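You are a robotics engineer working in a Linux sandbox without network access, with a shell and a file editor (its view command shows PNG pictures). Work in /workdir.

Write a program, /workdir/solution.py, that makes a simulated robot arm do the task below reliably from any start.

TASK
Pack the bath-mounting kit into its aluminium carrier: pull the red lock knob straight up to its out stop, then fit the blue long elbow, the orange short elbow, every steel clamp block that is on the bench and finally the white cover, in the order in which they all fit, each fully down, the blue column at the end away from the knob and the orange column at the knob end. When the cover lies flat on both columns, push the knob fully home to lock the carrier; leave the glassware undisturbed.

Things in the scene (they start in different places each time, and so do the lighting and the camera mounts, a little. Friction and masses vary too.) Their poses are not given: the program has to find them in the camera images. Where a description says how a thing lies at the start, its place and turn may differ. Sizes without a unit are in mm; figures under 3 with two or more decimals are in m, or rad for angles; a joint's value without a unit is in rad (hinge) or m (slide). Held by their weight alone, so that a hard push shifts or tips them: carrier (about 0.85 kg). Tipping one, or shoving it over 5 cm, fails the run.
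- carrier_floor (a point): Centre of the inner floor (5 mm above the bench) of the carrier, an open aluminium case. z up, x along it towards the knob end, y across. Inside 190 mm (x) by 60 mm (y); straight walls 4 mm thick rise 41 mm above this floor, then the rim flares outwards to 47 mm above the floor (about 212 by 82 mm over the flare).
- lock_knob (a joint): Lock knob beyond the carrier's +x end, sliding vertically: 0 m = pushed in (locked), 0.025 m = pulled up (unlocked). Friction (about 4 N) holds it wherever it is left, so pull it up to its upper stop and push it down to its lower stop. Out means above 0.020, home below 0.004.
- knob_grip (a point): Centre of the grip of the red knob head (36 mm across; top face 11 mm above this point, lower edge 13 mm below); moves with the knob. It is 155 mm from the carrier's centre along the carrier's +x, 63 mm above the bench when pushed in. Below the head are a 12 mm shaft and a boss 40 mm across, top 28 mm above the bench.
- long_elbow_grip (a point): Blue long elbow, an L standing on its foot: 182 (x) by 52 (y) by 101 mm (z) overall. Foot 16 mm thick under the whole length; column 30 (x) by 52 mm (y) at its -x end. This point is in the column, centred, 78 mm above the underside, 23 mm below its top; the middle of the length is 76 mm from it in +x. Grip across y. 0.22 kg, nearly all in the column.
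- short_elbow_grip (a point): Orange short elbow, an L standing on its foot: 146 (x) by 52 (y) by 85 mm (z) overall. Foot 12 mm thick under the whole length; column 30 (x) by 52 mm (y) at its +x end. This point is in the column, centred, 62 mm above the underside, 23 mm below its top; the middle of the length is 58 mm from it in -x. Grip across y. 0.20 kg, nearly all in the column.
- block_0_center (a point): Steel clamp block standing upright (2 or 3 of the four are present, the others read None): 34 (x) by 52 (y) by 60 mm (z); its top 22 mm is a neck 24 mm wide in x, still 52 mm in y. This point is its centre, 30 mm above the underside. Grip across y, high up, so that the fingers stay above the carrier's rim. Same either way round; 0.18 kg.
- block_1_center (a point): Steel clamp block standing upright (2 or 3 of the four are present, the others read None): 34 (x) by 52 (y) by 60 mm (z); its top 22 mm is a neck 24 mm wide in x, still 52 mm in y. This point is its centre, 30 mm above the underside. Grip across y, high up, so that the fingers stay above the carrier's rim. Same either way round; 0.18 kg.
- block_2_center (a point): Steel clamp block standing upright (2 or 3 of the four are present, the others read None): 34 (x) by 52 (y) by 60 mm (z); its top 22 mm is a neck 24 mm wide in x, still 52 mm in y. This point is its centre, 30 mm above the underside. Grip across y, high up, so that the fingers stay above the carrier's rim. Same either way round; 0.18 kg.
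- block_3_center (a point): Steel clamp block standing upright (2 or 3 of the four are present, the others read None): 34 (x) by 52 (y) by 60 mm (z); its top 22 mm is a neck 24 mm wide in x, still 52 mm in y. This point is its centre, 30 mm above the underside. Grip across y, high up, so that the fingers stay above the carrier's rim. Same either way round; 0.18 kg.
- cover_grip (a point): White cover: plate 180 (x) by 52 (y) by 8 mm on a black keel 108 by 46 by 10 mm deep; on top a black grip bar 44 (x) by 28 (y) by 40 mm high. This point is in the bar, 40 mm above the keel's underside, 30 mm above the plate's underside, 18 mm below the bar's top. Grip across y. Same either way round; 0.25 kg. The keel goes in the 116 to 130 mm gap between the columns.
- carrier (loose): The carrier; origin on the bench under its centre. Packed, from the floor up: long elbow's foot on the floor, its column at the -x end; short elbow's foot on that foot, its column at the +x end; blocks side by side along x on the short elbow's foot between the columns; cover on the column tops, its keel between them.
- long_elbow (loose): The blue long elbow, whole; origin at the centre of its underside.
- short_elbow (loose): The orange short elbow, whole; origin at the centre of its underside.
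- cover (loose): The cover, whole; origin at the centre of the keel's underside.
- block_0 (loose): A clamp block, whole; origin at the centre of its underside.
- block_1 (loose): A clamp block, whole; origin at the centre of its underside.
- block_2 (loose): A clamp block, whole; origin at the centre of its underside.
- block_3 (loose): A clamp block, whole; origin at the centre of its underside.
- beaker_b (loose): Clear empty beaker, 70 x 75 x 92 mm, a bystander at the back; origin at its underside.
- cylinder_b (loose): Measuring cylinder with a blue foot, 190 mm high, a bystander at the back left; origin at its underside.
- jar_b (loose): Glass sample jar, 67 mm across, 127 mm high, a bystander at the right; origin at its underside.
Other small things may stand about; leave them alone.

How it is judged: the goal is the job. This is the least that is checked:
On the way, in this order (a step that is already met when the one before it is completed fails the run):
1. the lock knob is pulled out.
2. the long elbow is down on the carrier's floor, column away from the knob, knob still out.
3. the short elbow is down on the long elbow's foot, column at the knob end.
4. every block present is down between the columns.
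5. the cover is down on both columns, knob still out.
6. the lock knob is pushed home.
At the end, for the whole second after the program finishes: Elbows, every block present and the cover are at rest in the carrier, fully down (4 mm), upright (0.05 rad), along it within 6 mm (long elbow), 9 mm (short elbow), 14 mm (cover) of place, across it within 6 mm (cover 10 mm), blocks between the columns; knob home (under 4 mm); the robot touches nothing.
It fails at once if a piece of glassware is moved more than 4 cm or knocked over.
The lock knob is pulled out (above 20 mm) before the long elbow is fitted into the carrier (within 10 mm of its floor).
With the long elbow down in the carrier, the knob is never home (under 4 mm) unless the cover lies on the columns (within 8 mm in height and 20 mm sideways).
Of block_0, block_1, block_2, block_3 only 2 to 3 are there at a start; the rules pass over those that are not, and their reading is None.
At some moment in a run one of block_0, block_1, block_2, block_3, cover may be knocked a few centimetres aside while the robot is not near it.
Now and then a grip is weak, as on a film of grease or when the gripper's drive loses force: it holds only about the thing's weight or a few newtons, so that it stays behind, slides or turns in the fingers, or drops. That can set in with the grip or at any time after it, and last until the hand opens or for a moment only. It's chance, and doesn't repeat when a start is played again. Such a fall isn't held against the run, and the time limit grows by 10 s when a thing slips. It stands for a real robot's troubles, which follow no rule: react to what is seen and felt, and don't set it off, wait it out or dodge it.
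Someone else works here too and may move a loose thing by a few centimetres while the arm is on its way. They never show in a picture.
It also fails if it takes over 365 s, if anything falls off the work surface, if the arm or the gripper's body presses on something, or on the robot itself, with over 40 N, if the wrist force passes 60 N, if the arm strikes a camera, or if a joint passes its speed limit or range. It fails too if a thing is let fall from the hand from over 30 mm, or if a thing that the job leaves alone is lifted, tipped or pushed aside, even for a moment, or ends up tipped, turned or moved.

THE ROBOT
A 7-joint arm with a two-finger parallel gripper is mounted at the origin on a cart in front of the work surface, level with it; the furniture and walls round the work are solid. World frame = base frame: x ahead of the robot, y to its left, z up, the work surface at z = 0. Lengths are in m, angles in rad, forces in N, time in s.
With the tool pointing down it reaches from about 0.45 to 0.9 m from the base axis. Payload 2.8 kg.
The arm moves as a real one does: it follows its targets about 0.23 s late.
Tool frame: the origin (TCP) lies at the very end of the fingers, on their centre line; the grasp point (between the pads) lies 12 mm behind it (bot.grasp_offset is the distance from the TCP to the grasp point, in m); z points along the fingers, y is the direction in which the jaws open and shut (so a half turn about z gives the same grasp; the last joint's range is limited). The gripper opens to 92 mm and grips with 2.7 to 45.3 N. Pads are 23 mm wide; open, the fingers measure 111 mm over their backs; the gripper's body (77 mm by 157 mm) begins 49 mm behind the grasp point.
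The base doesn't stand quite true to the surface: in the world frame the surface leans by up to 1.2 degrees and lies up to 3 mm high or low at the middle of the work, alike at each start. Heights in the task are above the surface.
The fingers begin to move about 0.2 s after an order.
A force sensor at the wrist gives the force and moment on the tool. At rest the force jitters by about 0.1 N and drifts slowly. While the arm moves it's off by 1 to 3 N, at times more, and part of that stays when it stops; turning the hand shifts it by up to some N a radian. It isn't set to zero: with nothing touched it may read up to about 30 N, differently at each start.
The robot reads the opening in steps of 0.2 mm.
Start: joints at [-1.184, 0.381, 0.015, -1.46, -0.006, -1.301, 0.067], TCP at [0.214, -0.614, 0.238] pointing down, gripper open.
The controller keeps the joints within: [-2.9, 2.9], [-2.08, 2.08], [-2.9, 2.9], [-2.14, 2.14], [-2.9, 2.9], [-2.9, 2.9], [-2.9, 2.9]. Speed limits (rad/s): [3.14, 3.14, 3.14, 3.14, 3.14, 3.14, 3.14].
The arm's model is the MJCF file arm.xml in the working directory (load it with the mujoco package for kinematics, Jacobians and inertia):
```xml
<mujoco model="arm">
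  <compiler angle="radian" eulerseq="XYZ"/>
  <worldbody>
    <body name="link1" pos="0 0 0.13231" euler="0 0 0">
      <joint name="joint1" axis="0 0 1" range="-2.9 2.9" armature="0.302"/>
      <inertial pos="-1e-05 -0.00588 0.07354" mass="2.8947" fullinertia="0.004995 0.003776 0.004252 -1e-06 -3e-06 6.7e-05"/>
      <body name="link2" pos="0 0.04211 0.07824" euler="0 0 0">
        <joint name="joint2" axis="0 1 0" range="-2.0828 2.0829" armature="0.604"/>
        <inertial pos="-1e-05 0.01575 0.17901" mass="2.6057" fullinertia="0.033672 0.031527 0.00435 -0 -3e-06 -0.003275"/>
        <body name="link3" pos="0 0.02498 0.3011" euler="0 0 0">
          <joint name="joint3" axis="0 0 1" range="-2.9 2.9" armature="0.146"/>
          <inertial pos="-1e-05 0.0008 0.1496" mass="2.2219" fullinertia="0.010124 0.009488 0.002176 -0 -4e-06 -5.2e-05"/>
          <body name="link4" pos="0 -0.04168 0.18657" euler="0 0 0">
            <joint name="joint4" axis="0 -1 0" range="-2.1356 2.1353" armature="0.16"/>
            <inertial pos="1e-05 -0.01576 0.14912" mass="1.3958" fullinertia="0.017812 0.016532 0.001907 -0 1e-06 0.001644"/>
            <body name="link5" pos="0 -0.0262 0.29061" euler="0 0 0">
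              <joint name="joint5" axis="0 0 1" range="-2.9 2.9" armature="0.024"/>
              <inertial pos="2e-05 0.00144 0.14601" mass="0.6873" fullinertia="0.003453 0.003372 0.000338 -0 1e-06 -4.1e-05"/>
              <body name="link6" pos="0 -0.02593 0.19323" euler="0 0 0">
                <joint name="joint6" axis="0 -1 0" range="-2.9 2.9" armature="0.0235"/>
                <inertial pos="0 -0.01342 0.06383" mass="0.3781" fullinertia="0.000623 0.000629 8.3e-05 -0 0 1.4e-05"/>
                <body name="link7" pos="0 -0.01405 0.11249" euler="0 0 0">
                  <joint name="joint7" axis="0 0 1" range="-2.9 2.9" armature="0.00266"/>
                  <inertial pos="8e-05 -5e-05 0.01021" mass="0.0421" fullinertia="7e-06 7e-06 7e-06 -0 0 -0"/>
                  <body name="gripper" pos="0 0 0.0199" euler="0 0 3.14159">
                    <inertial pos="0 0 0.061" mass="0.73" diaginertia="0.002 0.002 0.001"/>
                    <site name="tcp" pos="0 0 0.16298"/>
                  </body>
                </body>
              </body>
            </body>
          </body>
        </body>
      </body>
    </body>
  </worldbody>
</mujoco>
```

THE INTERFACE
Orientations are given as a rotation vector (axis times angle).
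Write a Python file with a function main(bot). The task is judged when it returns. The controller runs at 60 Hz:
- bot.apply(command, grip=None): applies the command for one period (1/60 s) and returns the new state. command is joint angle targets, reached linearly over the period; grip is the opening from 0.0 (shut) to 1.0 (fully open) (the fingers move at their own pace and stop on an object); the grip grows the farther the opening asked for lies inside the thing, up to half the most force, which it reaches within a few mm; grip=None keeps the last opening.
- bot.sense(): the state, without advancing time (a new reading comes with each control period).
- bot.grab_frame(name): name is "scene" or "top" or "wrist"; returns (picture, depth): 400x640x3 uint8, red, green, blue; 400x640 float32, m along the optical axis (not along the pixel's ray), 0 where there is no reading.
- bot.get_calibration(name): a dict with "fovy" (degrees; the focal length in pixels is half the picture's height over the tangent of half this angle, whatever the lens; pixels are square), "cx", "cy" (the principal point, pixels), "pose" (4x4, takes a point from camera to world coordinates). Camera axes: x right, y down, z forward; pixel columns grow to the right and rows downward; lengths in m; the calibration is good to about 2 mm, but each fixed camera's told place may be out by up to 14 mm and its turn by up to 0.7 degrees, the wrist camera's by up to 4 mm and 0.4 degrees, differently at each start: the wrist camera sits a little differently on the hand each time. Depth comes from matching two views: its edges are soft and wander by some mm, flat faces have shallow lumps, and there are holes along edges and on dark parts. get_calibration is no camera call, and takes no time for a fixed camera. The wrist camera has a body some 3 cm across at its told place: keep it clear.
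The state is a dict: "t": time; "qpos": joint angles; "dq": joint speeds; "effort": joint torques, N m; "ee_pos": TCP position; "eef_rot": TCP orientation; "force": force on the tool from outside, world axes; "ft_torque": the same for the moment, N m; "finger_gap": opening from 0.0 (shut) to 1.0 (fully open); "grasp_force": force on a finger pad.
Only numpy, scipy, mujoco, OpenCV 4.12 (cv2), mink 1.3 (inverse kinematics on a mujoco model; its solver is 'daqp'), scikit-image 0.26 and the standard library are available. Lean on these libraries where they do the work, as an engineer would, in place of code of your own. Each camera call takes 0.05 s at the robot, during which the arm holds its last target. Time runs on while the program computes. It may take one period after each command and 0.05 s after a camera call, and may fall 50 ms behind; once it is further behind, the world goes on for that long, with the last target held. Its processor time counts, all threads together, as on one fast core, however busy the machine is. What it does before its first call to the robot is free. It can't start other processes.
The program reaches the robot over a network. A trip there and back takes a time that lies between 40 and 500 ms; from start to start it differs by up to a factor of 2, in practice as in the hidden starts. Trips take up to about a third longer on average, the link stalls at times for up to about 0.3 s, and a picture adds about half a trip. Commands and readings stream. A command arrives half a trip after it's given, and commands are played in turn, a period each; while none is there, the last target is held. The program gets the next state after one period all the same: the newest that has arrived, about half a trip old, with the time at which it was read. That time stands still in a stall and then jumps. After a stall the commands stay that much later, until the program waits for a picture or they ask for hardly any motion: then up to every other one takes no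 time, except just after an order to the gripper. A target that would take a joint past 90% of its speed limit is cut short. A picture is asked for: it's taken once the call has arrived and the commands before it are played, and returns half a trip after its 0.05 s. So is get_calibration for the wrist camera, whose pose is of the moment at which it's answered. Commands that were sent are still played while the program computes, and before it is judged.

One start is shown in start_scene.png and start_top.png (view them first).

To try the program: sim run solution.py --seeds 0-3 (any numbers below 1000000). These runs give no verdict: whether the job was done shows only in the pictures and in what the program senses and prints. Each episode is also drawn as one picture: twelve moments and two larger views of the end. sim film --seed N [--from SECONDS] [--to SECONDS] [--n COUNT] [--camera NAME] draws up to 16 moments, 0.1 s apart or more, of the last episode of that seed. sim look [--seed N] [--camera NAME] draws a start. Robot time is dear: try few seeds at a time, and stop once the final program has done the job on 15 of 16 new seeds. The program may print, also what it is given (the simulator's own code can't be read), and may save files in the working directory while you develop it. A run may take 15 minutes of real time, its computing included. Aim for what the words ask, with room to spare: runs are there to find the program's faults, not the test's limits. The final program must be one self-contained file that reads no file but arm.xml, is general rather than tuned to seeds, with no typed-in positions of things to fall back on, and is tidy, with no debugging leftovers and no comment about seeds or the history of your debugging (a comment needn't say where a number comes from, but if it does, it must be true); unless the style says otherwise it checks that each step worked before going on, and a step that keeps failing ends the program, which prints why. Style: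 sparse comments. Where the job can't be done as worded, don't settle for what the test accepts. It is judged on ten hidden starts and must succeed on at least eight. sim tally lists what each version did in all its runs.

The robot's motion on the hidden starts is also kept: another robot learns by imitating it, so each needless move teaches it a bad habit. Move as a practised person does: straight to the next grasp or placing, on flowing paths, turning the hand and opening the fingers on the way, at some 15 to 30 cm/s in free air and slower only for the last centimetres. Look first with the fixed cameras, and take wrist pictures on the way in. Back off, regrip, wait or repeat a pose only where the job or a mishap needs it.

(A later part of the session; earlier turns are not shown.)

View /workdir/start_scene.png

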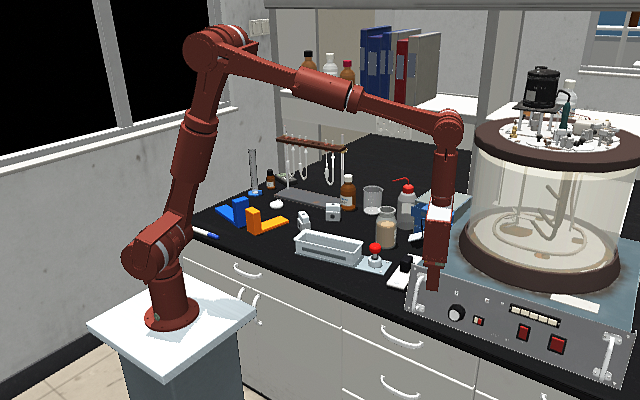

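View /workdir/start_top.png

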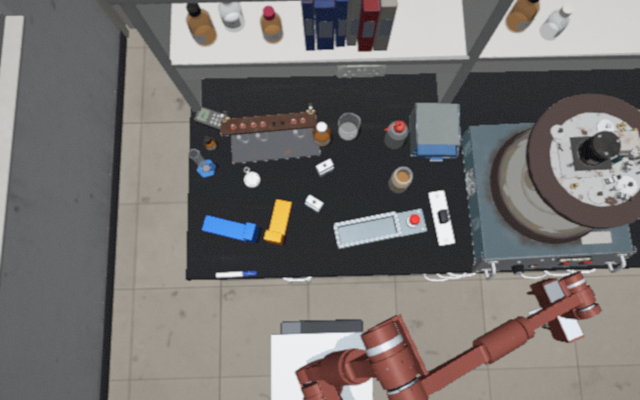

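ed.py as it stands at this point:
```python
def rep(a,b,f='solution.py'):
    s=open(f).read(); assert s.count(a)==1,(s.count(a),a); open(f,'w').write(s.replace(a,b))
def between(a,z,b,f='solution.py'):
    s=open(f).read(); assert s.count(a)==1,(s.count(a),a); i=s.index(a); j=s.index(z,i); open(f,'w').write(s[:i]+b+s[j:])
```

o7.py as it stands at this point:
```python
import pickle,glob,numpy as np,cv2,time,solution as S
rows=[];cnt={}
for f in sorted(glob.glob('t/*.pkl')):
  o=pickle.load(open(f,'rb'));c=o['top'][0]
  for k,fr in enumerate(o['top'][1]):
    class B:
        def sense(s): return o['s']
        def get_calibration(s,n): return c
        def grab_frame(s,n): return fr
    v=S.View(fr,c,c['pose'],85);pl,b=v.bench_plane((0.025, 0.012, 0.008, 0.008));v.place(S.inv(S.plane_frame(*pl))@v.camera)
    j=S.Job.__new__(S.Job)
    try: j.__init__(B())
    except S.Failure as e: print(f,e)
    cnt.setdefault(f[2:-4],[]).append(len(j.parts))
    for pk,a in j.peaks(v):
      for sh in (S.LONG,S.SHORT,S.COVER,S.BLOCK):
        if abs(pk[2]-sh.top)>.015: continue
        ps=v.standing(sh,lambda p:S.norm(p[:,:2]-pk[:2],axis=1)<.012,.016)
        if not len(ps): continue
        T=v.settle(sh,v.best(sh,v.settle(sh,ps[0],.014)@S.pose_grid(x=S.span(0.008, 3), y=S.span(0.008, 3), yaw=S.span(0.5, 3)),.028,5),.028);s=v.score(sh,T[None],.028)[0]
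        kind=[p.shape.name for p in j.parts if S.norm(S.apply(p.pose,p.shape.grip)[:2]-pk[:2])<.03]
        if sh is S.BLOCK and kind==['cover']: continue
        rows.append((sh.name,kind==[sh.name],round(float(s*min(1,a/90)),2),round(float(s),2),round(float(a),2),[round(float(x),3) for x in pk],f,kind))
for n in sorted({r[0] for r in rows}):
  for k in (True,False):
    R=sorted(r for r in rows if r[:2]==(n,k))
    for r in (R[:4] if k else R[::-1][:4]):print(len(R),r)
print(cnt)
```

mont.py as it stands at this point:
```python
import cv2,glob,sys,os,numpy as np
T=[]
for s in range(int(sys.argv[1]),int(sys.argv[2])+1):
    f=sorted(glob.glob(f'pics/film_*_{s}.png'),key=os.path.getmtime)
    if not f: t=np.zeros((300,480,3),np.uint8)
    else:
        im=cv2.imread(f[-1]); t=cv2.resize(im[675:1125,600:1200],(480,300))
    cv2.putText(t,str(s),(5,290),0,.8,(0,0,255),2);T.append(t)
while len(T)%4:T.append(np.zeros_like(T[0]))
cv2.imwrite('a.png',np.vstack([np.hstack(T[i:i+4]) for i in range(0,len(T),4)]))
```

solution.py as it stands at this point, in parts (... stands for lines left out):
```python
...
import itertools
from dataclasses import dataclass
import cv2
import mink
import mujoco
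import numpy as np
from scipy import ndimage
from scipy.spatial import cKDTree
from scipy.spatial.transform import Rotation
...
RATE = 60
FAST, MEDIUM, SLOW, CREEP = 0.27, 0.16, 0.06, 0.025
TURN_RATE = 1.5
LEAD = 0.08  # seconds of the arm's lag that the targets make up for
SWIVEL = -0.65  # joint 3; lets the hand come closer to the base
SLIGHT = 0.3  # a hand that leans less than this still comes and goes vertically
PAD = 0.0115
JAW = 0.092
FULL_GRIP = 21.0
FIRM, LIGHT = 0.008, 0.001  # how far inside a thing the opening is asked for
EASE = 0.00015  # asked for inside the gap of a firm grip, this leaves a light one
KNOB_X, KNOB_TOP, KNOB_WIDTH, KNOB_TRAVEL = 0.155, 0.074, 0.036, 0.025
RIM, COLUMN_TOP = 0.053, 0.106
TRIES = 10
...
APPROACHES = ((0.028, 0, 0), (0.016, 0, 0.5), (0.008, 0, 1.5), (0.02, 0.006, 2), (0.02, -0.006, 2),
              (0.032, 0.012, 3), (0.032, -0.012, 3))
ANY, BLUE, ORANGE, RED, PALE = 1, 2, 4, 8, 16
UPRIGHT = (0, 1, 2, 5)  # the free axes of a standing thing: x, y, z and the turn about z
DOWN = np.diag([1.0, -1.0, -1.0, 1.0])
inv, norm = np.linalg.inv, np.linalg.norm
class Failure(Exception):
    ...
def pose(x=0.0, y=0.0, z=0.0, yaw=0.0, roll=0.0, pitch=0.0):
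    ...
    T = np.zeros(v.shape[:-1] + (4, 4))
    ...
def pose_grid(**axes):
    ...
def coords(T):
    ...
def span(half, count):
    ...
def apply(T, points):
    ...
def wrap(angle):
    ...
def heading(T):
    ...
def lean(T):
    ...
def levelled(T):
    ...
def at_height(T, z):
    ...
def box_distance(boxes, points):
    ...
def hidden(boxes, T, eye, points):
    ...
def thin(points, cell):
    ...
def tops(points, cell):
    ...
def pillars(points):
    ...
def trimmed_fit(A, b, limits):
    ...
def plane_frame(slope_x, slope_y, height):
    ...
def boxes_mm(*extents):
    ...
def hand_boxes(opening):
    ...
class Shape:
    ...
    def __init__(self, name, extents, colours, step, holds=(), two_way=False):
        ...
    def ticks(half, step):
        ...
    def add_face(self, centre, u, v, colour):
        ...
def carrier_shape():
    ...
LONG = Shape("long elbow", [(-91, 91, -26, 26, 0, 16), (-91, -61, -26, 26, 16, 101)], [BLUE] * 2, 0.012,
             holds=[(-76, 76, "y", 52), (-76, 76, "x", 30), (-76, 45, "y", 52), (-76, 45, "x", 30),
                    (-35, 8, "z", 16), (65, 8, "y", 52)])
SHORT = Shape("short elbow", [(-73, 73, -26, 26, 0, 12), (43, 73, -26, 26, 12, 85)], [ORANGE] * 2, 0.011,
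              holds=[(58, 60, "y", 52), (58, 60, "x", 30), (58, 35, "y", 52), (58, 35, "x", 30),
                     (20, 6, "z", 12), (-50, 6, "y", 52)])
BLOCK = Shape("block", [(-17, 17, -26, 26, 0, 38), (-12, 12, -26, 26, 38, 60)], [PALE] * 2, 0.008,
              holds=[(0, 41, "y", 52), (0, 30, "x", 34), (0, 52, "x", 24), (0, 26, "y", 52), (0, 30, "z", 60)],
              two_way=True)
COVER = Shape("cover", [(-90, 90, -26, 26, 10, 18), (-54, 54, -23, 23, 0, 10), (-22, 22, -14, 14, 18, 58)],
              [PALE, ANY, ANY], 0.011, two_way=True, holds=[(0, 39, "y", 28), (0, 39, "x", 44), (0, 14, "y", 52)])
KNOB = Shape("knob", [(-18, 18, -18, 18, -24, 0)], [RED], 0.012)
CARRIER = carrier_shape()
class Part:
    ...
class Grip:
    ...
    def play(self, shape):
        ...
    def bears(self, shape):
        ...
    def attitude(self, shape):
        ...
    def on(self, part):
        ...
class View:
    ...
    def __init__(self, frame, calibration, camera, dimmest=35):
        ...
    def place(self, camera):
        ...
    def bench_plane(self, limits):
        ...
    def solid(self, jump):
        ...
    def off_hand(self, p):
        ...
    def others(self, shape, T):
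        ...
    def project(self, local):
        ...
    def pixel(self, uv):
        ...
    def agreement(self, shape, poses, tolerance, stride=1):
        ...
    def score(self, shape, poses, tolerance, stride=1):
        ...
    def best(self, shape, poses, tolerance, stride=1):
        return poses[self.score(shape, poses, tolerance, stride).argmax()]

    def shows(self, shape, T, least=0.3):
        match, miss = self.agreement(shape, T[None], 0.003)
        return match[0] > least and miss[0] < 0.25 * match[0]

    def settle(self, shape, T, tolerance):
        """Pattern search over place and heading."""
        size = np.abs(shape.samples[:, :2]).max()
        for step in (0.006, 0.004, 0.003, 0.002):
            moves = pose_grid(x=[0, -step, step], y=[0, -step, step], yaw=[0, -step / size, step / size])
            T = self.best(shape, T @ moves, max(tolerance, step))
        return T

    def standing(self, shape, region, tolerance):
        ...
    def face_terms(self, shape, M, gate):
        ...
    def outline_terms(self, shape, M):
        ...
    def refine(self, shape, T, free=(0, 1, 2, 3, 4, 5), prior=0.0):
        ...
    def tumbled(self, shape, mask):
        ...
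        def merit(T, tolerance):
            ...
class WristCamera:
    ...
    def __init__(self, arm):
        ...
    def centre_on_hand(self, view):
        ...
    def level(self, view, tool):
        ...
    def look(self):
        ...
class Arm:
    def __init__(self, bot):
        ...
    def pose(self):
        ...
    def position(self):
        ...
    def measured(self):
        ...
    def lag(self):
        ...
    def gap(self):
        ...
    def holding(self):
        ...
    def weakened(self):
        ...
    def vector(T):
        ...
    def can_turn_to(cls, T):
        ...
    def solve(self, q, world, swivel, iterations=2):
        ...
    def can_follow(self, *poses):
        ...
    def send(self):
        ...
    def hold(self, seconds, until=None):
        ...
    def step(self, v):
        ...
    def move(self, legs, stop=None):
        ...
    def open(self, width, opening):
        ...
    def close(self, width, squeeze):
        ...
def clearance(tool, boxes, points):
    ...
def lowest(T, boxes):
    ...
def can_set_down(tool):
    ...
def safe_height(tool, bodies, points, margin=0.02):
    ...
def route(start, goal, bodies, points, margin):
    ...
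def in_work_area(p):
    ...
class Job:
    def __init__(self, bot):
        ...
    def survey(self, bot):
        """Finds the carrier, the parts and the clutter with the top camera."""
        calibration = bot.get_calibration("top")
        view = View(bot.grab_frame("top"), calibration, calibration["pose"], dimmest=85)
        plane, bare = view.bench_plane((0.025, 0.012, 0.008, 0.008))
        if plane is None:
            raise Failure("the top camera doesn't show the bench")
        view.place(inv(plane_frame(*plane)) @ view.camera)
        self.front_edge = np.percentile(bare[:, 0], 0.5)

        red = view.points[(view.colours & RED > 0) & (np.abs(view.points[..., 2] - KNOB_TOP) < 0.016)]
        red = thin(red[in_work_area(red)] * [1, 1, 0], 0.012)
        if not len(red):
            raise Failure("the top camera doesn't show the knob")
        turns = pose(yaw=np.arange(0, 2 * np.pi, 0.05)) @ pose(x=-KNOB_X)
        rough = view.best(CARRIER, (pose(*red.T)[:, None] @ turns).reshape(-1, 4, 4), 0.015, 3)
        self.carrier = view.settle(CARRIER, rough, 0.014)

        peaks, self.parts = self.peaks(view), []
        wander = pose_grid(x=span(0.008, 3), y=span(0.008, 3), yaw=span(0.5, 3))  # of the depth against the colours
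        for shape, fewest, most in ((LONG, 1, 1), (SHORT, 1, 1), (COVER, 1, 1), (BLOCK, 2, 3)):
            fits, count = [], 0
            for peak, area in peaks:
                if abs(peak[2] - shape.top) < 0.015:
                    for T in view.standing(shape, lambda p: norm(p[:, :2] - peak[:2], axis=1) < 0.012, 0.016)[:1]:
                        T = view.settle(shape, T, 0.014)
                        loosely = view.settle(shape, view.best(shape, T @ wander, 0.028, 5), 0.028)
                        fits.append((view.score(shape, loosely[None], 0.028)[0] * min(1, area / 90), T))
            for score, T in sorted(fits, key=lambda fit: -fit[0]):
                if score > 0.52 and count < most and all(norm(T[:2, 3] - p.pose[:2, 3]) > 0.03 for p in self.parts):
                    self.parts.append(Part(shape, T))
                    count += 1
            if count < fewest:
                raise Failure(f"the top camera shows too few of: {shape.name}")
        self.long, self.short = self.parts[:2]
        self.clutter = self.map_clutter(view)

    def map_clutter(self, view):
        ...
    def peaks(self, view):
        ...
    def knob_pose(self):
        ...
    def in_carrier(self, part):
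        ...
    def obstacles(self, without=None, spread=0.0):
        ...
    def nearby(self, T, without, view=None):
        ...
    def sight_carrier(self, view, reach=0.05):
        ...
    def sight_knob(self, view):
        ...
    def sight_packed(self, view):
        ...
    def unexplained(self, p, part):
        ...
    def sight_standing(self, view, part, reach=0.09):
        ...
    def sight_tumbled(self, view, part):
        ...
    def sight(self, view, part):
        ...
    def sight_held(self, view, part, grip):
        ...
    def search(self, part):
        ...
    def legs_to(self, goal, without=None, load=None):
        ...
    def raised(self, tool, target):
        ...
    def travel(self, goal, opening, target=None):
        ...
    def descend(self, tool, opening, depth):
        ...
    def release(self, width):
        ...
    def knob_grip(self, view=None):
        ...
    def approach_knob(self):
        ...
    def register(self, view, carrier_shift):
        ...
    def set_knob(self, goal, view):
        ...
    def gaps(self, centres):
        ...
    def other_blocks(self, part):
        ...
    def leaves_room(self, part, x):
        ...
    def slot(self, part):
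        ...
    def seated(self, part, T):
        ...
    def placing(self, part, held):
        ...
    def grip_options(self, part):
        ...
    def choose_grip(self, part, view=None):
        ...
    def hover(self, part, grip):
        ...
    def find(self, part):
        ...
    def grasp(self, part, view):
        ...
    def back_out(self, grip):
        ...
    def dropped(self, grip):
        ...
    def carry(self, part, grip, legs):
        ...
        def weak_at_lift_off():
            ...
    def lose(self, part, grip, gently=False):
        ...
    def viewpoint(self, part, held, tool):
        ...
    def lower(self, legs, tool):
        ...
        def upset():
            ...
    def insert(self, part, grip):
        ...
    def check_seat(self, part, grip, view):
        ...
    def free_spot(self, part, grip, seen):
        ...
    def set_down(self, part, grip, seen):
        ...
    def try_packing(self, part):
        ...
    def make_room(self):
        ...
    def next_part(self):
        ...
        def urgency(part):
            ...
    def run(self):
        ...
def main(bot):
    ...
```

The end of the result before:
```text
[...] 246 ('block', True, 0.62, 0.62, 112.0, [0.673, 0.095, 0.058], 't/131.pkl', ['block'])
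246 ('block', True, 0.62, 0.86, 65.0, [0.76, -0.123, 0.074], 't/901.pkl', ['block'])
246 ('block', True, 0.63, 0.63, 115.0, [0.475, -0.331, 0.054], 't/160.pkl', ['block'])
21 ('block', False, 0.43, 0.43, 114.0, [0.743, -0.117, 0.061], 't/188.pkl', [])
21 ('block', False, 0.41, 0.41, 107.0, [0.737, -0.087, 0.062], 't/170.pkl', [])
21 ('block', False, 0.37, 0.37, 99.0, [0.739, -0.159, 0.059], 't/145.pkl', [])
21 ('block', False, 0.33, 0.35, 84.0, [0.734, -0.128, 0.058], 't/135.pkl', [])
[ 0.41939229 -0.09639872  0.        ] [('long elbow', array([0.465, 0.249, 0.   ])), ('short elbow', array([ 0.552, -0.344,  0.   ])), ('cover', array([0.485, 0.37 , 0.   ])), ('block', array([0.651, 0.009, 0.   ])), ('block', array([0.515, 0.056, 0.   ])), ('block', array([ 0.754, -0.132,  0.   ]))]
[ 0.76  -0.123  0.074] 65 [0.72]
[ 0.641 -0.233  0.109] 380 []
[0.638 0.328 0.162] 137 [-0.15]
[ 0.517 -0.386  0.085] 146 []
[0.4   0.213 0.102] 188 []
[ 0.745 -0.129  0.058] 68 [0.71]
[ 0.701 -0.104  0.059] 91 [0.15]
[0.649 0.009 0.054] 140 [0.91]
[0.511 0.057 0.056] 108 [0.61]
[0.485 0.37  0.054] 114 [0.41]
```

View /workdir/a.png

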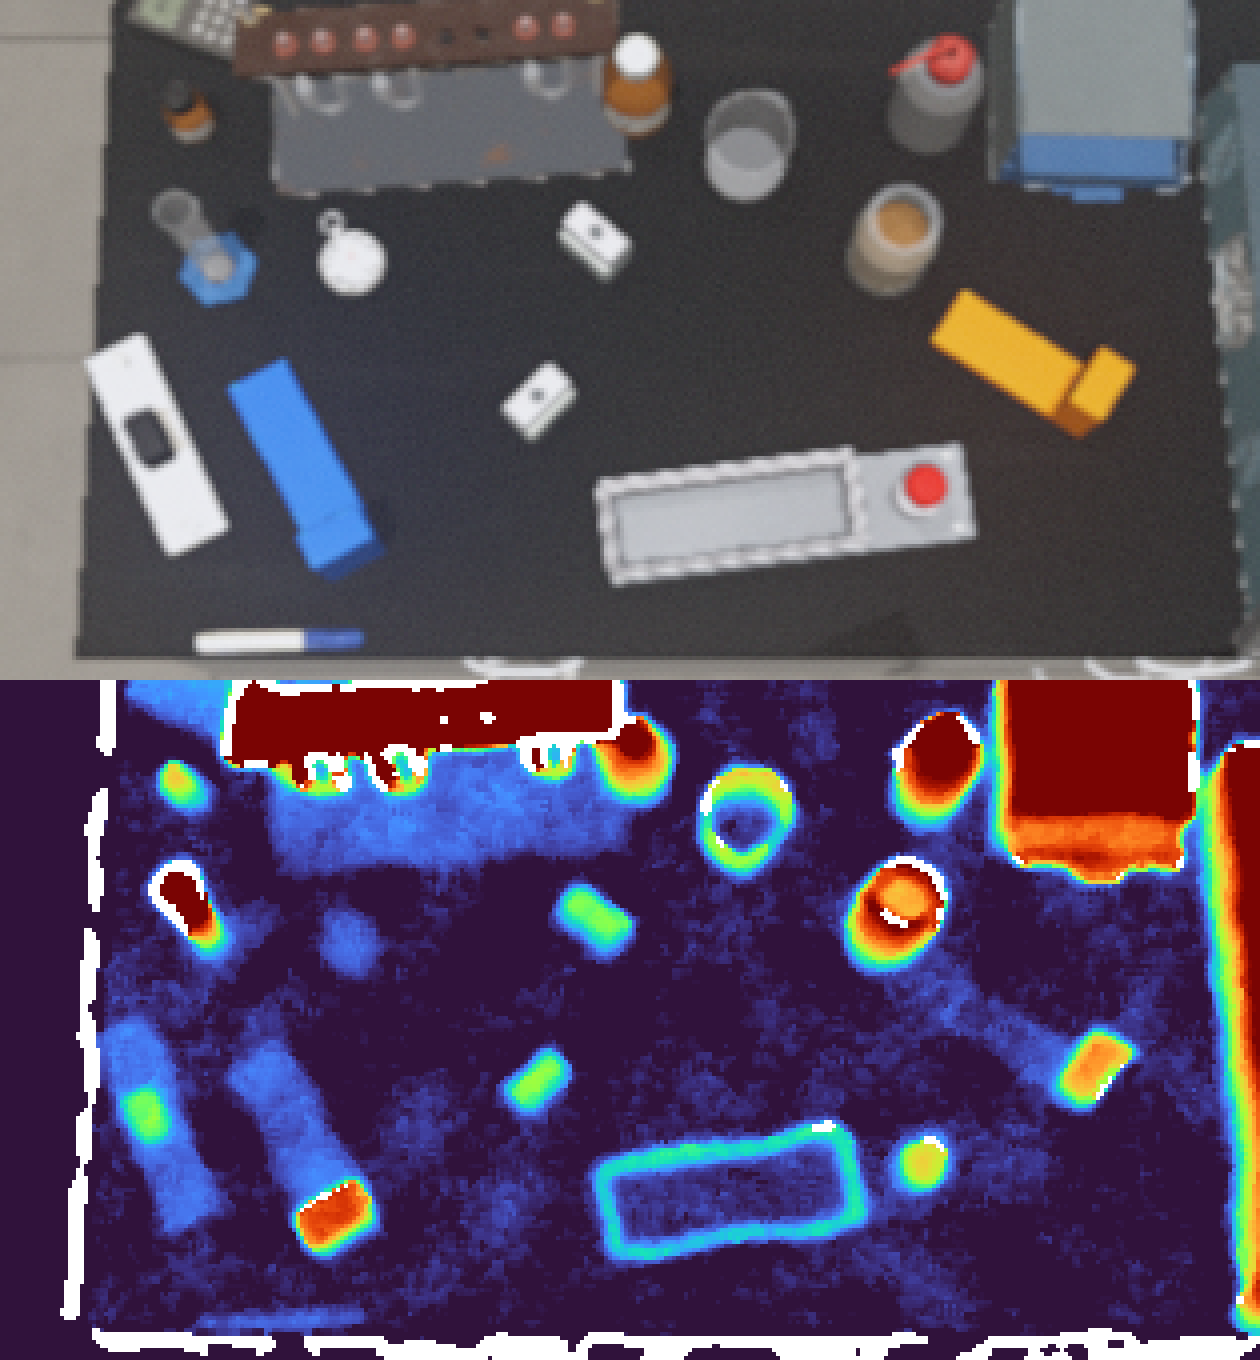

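```bash
cd /workdir && cat > o9.py <<'E'
import pickle,glob,numpy as np,cv2,solution as S
for gain in (1,1.35,.8):
  rows=[]
  for f in sorted(glob.glob('t/*.pkl')):
    o=pickle.load(open(f,'rb'));c=o['top'][0];fr0=o['top'][1][0];fr=(np.clip(fr0[0]*float(gain),0,255).astype('u1'),fr0[1])
    class B:
        def sense(s): return o['s']
        def get_calibration(s,n): return c
        def grab_frame(s,n): return fr0
    v=S.View(fr,c,c['pose'],85);pl,b=v.bench_plane((0.025, 0.012, 0.008, 0.008));v.place(S.inv(S.plane_frame(*pl))@v.camera)
    j=S.Job(B());sh=S.BLOCK
    for pk,a in j.peaks(v):
        if abs(pk[2]-sh.top)>.015: continue
        ps=v.standing(sh,lambda p:S.norm(p[:,:2]-pk[:2],axis=1)<.012,.016)
        if not len(ps): continue
        T=v.settle(sh,v.best(sh,v.settle(sh,ps[0],.014)@S.pose_grid(x=S.span(0.008, 3), y=S.span(0.008, 3), yaw=S.span(0.5, 3)),.028,5),.028);s=v.score(sh,T[None],.028)[0]
        kind=[p.shape.name for p in j.parts if S.norm(S.apply(p.pose,p.shape.grip)[:2]-pk[:2])<.03]
        if kind==['cover']: continue
        true=kind==['block'] and not('901' in f and pk[0]>.7)
        hull=cv2.convexHull(v.project(S.apply(S.inv(v.camera)@T,sh.skin)).round().astype('i4'))
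        m=cv2.fillConvexPoly(np.ones_like(v.colours),hull,0);d=cv2.distanceTransform(m,cv2.DIST_L2,3)
        ring=(d>2)&(d<6);halo=np.mean(v.brightness[ring]>.7*np.median(v.brightness[d==0]))
        con=np.percentile(v.brightness[d==0],70)/np.mean(v.brightness[ring])
        rows.append((true,*[round(float(x),2) for x in (s*min(1,a/90)-halo,s,a,halo,con)],f))
  print(gain)
  for k in (True,False):
    R=sorted(r for r in rows if r[0]==k)
    for r in (R[:4] if k else R[::-1][:4]):print(len(R),r)
    print(np.percentile([r[1:6] for r in R],[0,2,50,98,100],axis=0).T.round(2).tolist())
E
python3 o9.py
```

```text
1
244 (True, 0.61, 0.61, 128.0, 0.0, 4.01, 't/184.pkl')
244 (True, 0.62, 0.62, 112.0, 0.0, 5.21, 't/131.pkl')
244 (True, 0.63, 0.63, 115.0, 0.0, 4.12, 't/160.pkl')
244 (True, 0.64, 0.64, 102.0, 0.0, 5.52, 't/124.pkl')
[[0.61, 0.66, 0.89, 1.0, 1.0], [0.61, 0.66, 0.89, 1.0, 1.0], [100.0, 105.86, 133.0, 160.56, 182.0], [0.0, 0.0, 0.0, 0.01, 0.05], [3.03, 3.33, 5.2, 6.24, 6.75]]
23 (False, 0.33, 0.43, 114.0, 0.1, 2.72, 't/188.pkl')
23 (False, 0.3, 0.86, 65.0, 0.32, 1.53, 't/901.pkl')
23 (False, 0.29, 0.83, 68.0, 0.33, 1.51, 't/901.pkl')
23 (False, 0.23, 0.41, 107.0, 0.18, 2.5, 't/170.pkl')
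[[-0.05, -0.05, 0.12, 0.32, 0.33], [0.16, 0.16, 0.27, 0.85, 0.86], [48.0, 54.16, 88.0, 114.56, 115.0], [0.03, 0.05, 0.13, 0.33, 0.33], [1.51, 1.52, 2.55, 2.99, 3.09]]
1.35
244 (True, 0.63, 0.63, 100.0, 0.0, 5.05, 't/705.pkl')
244 (True, 0.69, 0.69, 102.0, 0.0, 4.52, 't/124.pkl')
244 (True, 0.75, 0.75, 112.0, 0.0, 4.59, 't/131.pkl')
244 (True, 0.75, 0.75, 128.0, 0.0, 3.94, 't/184.pkl')
[[0.63, 0.77, 0.96, 1.0, 1.0], [0.63, 0.77, 0.96, 1.0, 1.0], [100.0, 105.86, 133.0, 160.56, 182.0], [0.0, 0.0, 0.0, 0.01, 0.06], [2.73, 2.88, 4.46, 5.54, 5.99]]
25 (False, 0.41, 0.56, 114.0, 0.15, 2.64, 't/188.pkl')
25 (False, 0.33, 0.86, 68.0, 0.32, 1.49, 't/901.pkl')
25 (False, 0.3, 0.88, 65.0, 0.33, 1.49, 't/901.pkl')
25 (False, 0.26, 0.39, 95.0, 0.13, 2.23, 't/122.pkl')
[[-1.11, -1.1, 0.12, 0.37, 0.41], [-0.45, -0.37, 0.31, 0.87, 0.88], [36.0, 37.44, 86.0, 114.52, 115.0], [0.1, 0.1, 0.2, 0.95, 1.0], [1.45, 1.47, 2.31, 2.75, 2.79]]
0.8
244 (True, 0.43, 0.43, 128.0, 0.0, 4.05, 't/184.pkl')
244 (True, 0.45, 0.45, 112.0, 0.0, 5.06, 't/131.pkl')
244 (True, 0.46, 0.46, 102.0, 0.0, 5.37, 't/124.pkl')
244 (True, 0.52, 0.54, 112.0, 0.02, 5.77, 't/163.pkl')
[[0.43, 0.55, 0.81, 0.95, 0.98], [0.43, 0.57, 0.81, 0.95, 0.99], [100.0, 105.86, 133.0, 160.56, 182.0], [0.0, 0.0, 0.0, 0.02, 0.07], [3.05, 3.35, 5.24, 6.2, 6.84]]
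22 (False, 0.28, 0.42, 114.0, 0.14, 2.69, 't/188.pkl')
22 (False, 0.15, 0.32, 99.0, 0.17, 2.47, 't/145.pkl')
22 (False, 0.12, 0.32, 107.0, 0.2, 2.51, 't/170.pkl')
22 (False, 0.12, 0.3, 95.0, 0.18, 2.12, 't/122.pkl')
[[-0.45, -0.27, 0.06, 0.23, 0.28], [-0.06, 0.02, 0.19, 0.38, 0.42], [48.0, 53.88, 89.0, 114.58, 115.0], [0.06, 0.06, 0.15, 0.32, 0.41], [1.47, 1.74, 2.62, 2.87, 2.9]]
```

```bash
cd /workdir && python3 - <<'E'
from ed import *
rep('''    def settle(self, shape, T, tolerance):
''','''    def spill(self, shape, T):
        """The share of a band round the shape's outline that is about as bright as the shape."""
        hull = cv2.convexHull(self.project(apply(inv(self.camera) @ T, shape.skin)).round().astype(np.int32))
        distance = cv2.distanceTransform(cv2.fillConvexPoly(np.ones_like(self.colours), hull, 0), cv2.DIST_L2, 3)
        band = self.brightness[(distance > 2) & (distance < 6)]
        return np.mean(band > 0.7 * np.median(self.brightness[distance == 0]))

    def settle(self, shape, T, tolerance):
''')
rep('''                        fits.append((view.score(shape, loosely[None], 0.028)[0] * min(1, area / 90), T))
''','''                        score = view.score(shape, loosely[None], 0.028)[0] * min(1, area / 90)
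                        if shape is BLOCK:  # a piece of a glass wall can have a block's height and colour
                            score -= 2 * view.spill(shape, loosely)
                        fits.append((score, T))
''')
rep('if score > 0.52 and','if score > 0.4 and')
E
awk 'length>120' solution.py; python3 o7.py > d/o7.txt; head -8 d/o7.txt | cut -c1-100; grep -c "too few" d/o7.txt; grep -o "'705.*" d/o7.txt
(echo 901; seq 1200 1215) | xargs -P4 -I{} sh -c 'sim run solution.py --seeds {} > d/f_{}.txt 2>&1'; for s in 901 $(seq 1200 1215); do grep -v 'packed$\|printed\|^1 run\|drawn\|knob out' d/f_$s.txt | sed 's/peaks (.*limit)://'; echo "    blocks: $(grep -c 'block packed' d/f_$s.txt)"; done; python3 mont.py 1200 1215
```

View /workdir/a.png

```text
244 ('block', True, 0.61, 0.61, 128.0, [0.684, -0.127, 0.055], 't/184.pkl', ['block'])
244 ('block', True, 0.62, 0.62, 112.0, [0.673, 0.095, 0.058], 't/131.pkl', ['block'])
244 ('block', True, 0.63, 0.63, 115.0, [0.475, -0.331, 0.054], 't/160.pkl', ['block'])
244 ('block', True, 0.64, 0.64, 102.0, [0.697, -0.015, 0.054], 't/124.pkl', ['block'])
23 ('block', False, 0.63, 0.83, 68.0, [0.745, -0.129, 0.058], 't/901.pkl', [])
23 ('block', False, 0.62, 0.86, 65.0, [0.76, -0.123, 0.074], 't/901.pkl', [])
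23 ('block', False, 0.43, 0.43, 114.0, [0.743, -0.117, 0.061], 't/188.pkl', [])
23 ('block', False, 0.41, 0.41, 107.0, [0.737, -0.087, 0.062], 't/170.pkl', [])
0
'705': [5], '901': [5]}
seed 901: ran (68.26 s, 0.54 s of it while the program computed)
   {'wrist_N': 15.32, 'joint_speed': 0.51}; upsets: ['cover knocked at 37.5 s']
    knob home: the kit is packed and locked
    blocks: 2
seed 1200: ran (76.03 s, 0.43 s of it while the program computed)
   {'wrist_N': 14.44, 'joint_speed': 0.55}; upsets: ['long_elbow was moved 26 mm at 8.2 s']
    knob home: the kit is packed and locked
    blocks: 3
seed 1201: ran (80.9 s, 0.6 s of it while the program computed)
   {'wrist_N': 13.75, 'joint_speed': 0.64}; upsets: ['block_3 knocked at 55.8 s']
    the block slipped out of the hand
    knob home: the kit is packed and locked
    blocks: 3
seed 1202: ran (84.43 s, 0.66 s of it while the program computed)
   {'wrist_N': 17.67, 'joint_speed': 0.52}
    the grip on the block feels weak; gripping it again
    knob home: the kit is packed and locked
    blocks: 3
seed 1203: ran (83.93 s, 0.53 s of it while the program computed)
   {'wrist_N': 29.77, 'joint_speed': 0.64}; upsets: ['long_elbow was moved 33 mm at 8.9 s']
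    the fingers missed the block
    knob home: the kit is packed and locked
    blocks: 3
seed 1204: ran (69.43 s, 0.35 s of it while the program computed)
   {'wrist_N': 11.31, 'joint_speed': 0.48}; upsets: ['block_2 knocked at 8.0 s']
    knob home: the kit is packed and locked
    blocks: 2
seed 1205: ran (91.3 s, 0.82 s of it while the program computed)
   {'wrist_N': 20.15, 'joint_speed': 0.66}; upsets: ['cover knocked at 15.6 s']
    the grip on the block feels weak; gripping it again
    the grip on the block feels weak; gripping it again
    knob home: the kit is packed and locked
    blocks: 3
seed 1206: ran (67.14 s, 0.52 s of it while the program computed)
   {'wrist_N': 12.97, 'joint_speed': 0.63}; upsets: ['long_elbow was moved 32 mm at 7.9 s', 'block_2 knocked at 11.0 s']
    knob home: the kit is packed and locked
    blocks: 2
seed 1207: ran (103.63 s, 1.09 s of it while the program computed)
   {'wrist_N': 15.95, 'joint_speed': 0.43}; upsets: ['long_elbow was moved 27 mm at 9.0 s', 'block_1 knocked at 48.7 s']
    setting the block down for a fresh grip
    a packed block is in the way of the next
    a packed block is in the way of the next
    knob home: the kit is packed and locked
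    blocks: 5
seed 1208: ran (66.11 s, 0.39 s of it while the program computed)
   {'wrist_N': 13.69, 'joint_speed': 0.56}; upsets: ['long_elbow was moved 32 mm at 8.7 s', 'cover knocked at 22.9 s']
    the grip on the block feels weak; gripping it again
    knob home: the kit is packed and locked
    blocks: 2
seed 1209: ran (73.12 s, 0.67 s of it while the program computed)
   {'wrist_N': 13.51, 'joint_speed': 0.61}
    knob home: the kit is packed and locked
    blocks: 3
seed 1210: ran (68.24 s, 0.38 s of it while the program computed)
   {'wrist_N': 11.89, 'joint_speed': 0.63}; upsets: ['long_elbow was moved 32 mm at 9.8 s']
    the grip on the cover feels weak; gripping it again
    knob home: the kit is packed and locked
    blocks: 2
seed 1211: ran (65.48 s, 0.36 s of it while the program computed)
   {'wrist_N': 11.38, 'joint_speed': 0.48}; upsets: ['long_elbow was moved 30 mm at 8.8 s', 'cover knocked at 28.5 s']
    knob home: the kit is packed and locked
    blocks: 2
seed 1212: ran (80.3 s, 0.57 s of it while the program computed)
   {'wrist_N': 15.75, 'joint_speed': 0.65}; upsets: ['block_2 knocked at 16.2 s']
    knob home: the kit is packed and locked
    blocks: 3
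seed 1213: ran (74.82 s, 0.53 s of it while the program computed)
   {'wrist_N': 13.83, 'joint_speed': 0.64}; upsets: ['long_elbow was moved 24 mm at 2.1 s']
    knob home: the kit is packed and locked
    blocks: 3
seed 1214: ran (75.84 s, 0.52 s of it while the program computed)
   {'wrist_N': 9.53, 'joint_speed': 0.63}; upsets: ['long_elbow was moved 22 mm at 1.9 s', 'block_1 knocked at 60.6 s']
    knob home: the kit is packed and locked
    blocks: 3
seed 1215: ran (74.6 s, 0.56 s of it while the program computed)
   {'wrist_N': 12.18, 'joint_speed': 0.65}; upsets: ['long_elbow was moved 30 mm at 2.6 s']
    knob home: the kit is packed and locked
    blocks: 3
```

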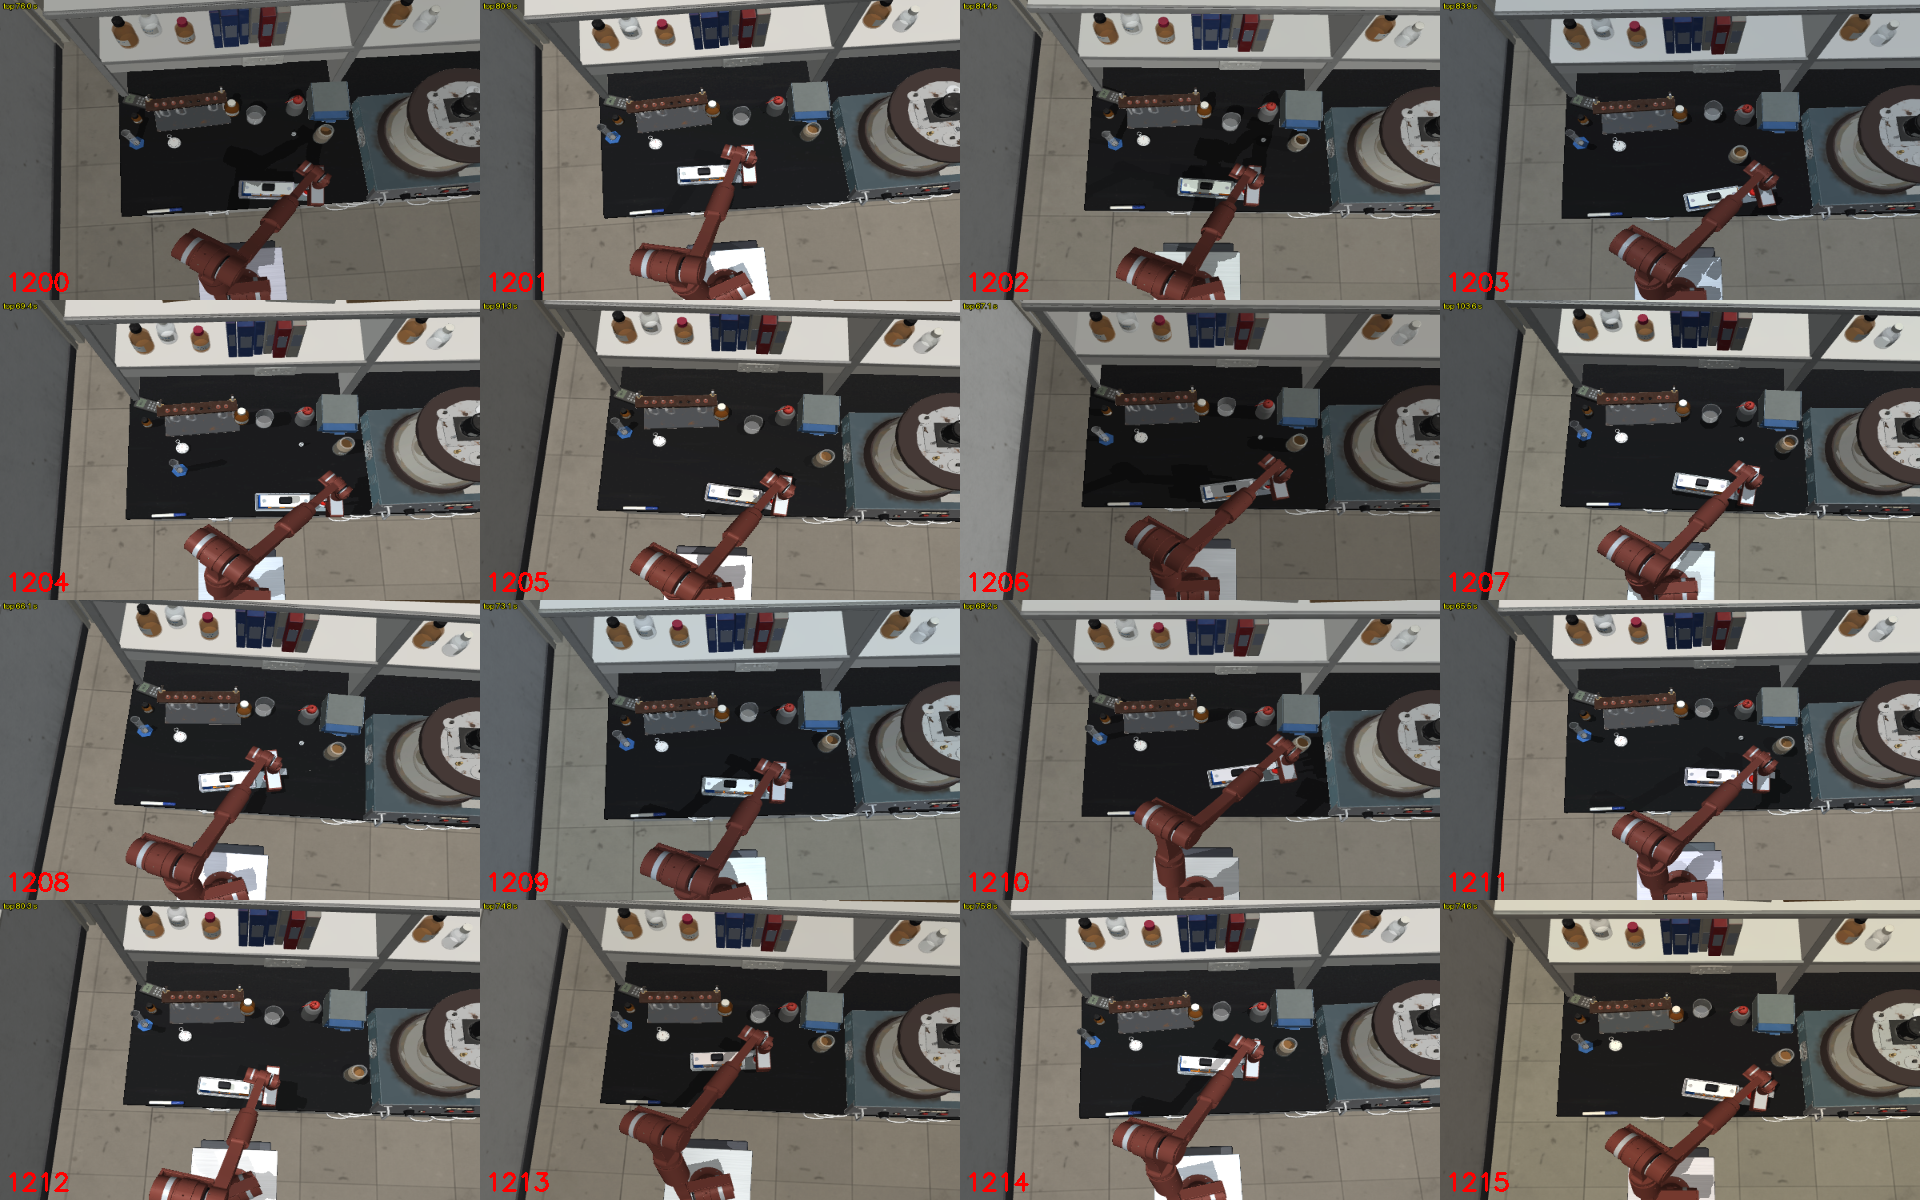

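```bash
cd /workdir && sim tally | grep -i -A2 'solution' | tail -14 | cut -c1-260; grep -n -i 'seed\|pickle\|debug\|imwrite\|open(.*"w' solution.py; grep -n '^import\|^from' solution.py; cat d/f_1203.txt | tail -14; cp pics/film_*_1203.png a.png
```

View /workdir/a.png

```text
version 149, solution.py: 16 runs, on seeds 900-915; peak wrist force 30 N, highest fall 3 mm, largest shift of a thing to be left alone 0 mm
version 150, top_901.py: 1 runs, on seeds 901; peak wrist force 0 N, highest fall 0 mm, largest shift of a thing to be left alone 0 mm
version 151, solution.py as it stands: 17 runs, on seeds 901,1200-1215; peak wrist force 30 N, highest fall 0 mm, largest shift of a thing to be left alone 0 mm
2:import itertools
3:from dataclasses import dataclass
5:import cv2
6:import mink
7:import mujoco
8:import numpy as np
9:from scipy import ndimage
10:from scipy.spatial import cKDTree
11:from scipy.spatial.transform import Rotation
seed 1203: ran (83.93 s, 0.53 s of it while the program computed)
  peaks (forces smoothed over 0.04 s; joint_speed as a share of its limit): {'wrist_N': 29.77, 'joint_speed': 0.64}; upsets: ['long_elbow was moved 33 mm at 8.9 s']
  printed:
    knob out
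    long elbow packed
    short elbow packed
    the fingers missed the block
    block packed
    block packed
    block packed
    cover packed
    knob home: the kit is packed and locked
seed 1203 drawn, picture: /workdir/pics/film_211_1203.png
1 run
```

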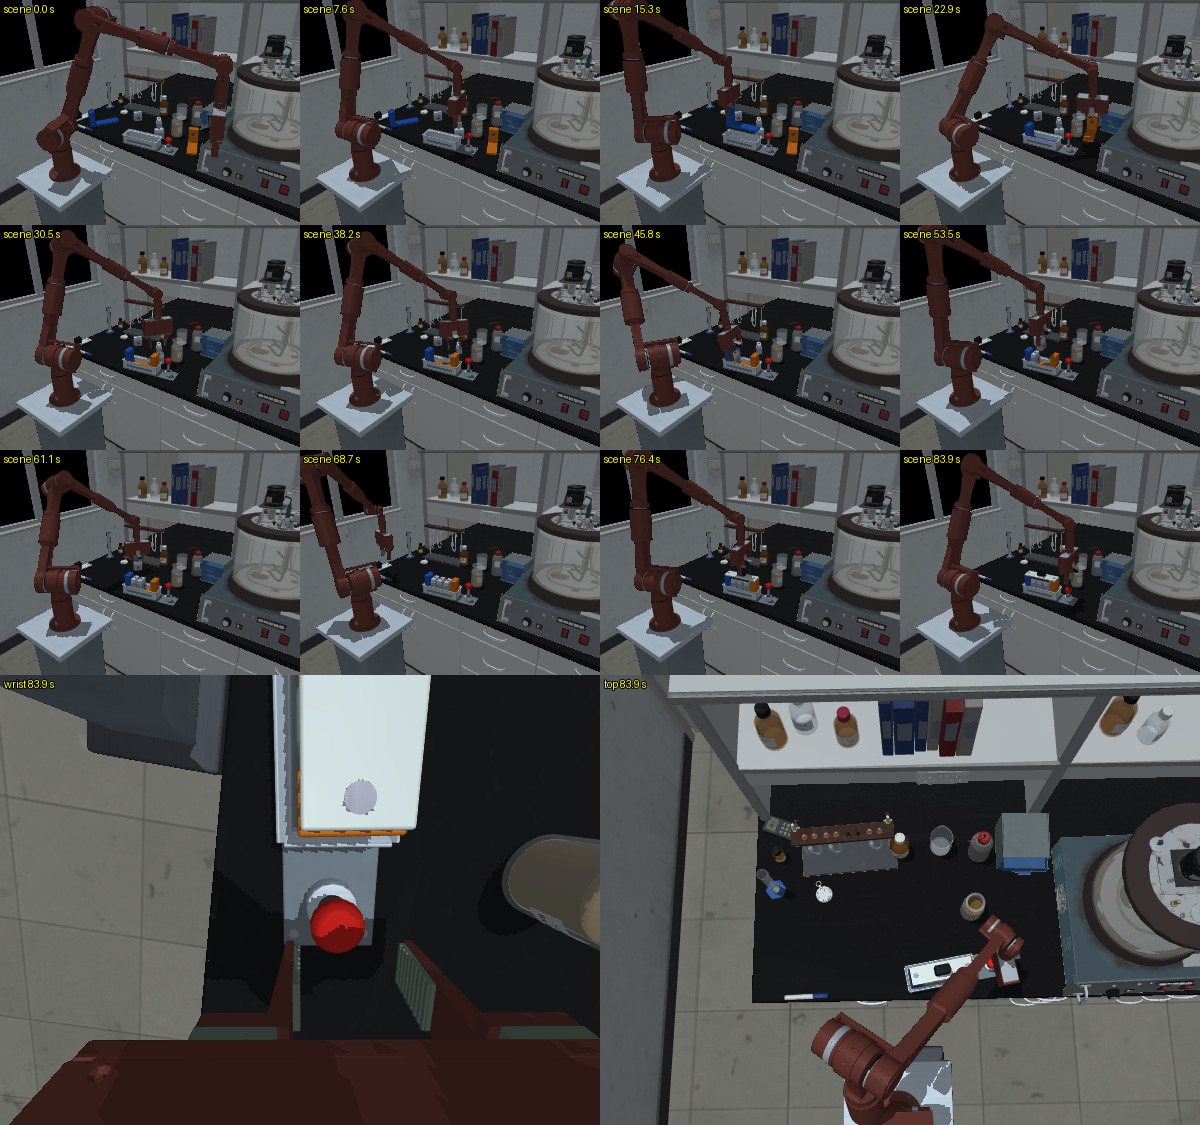

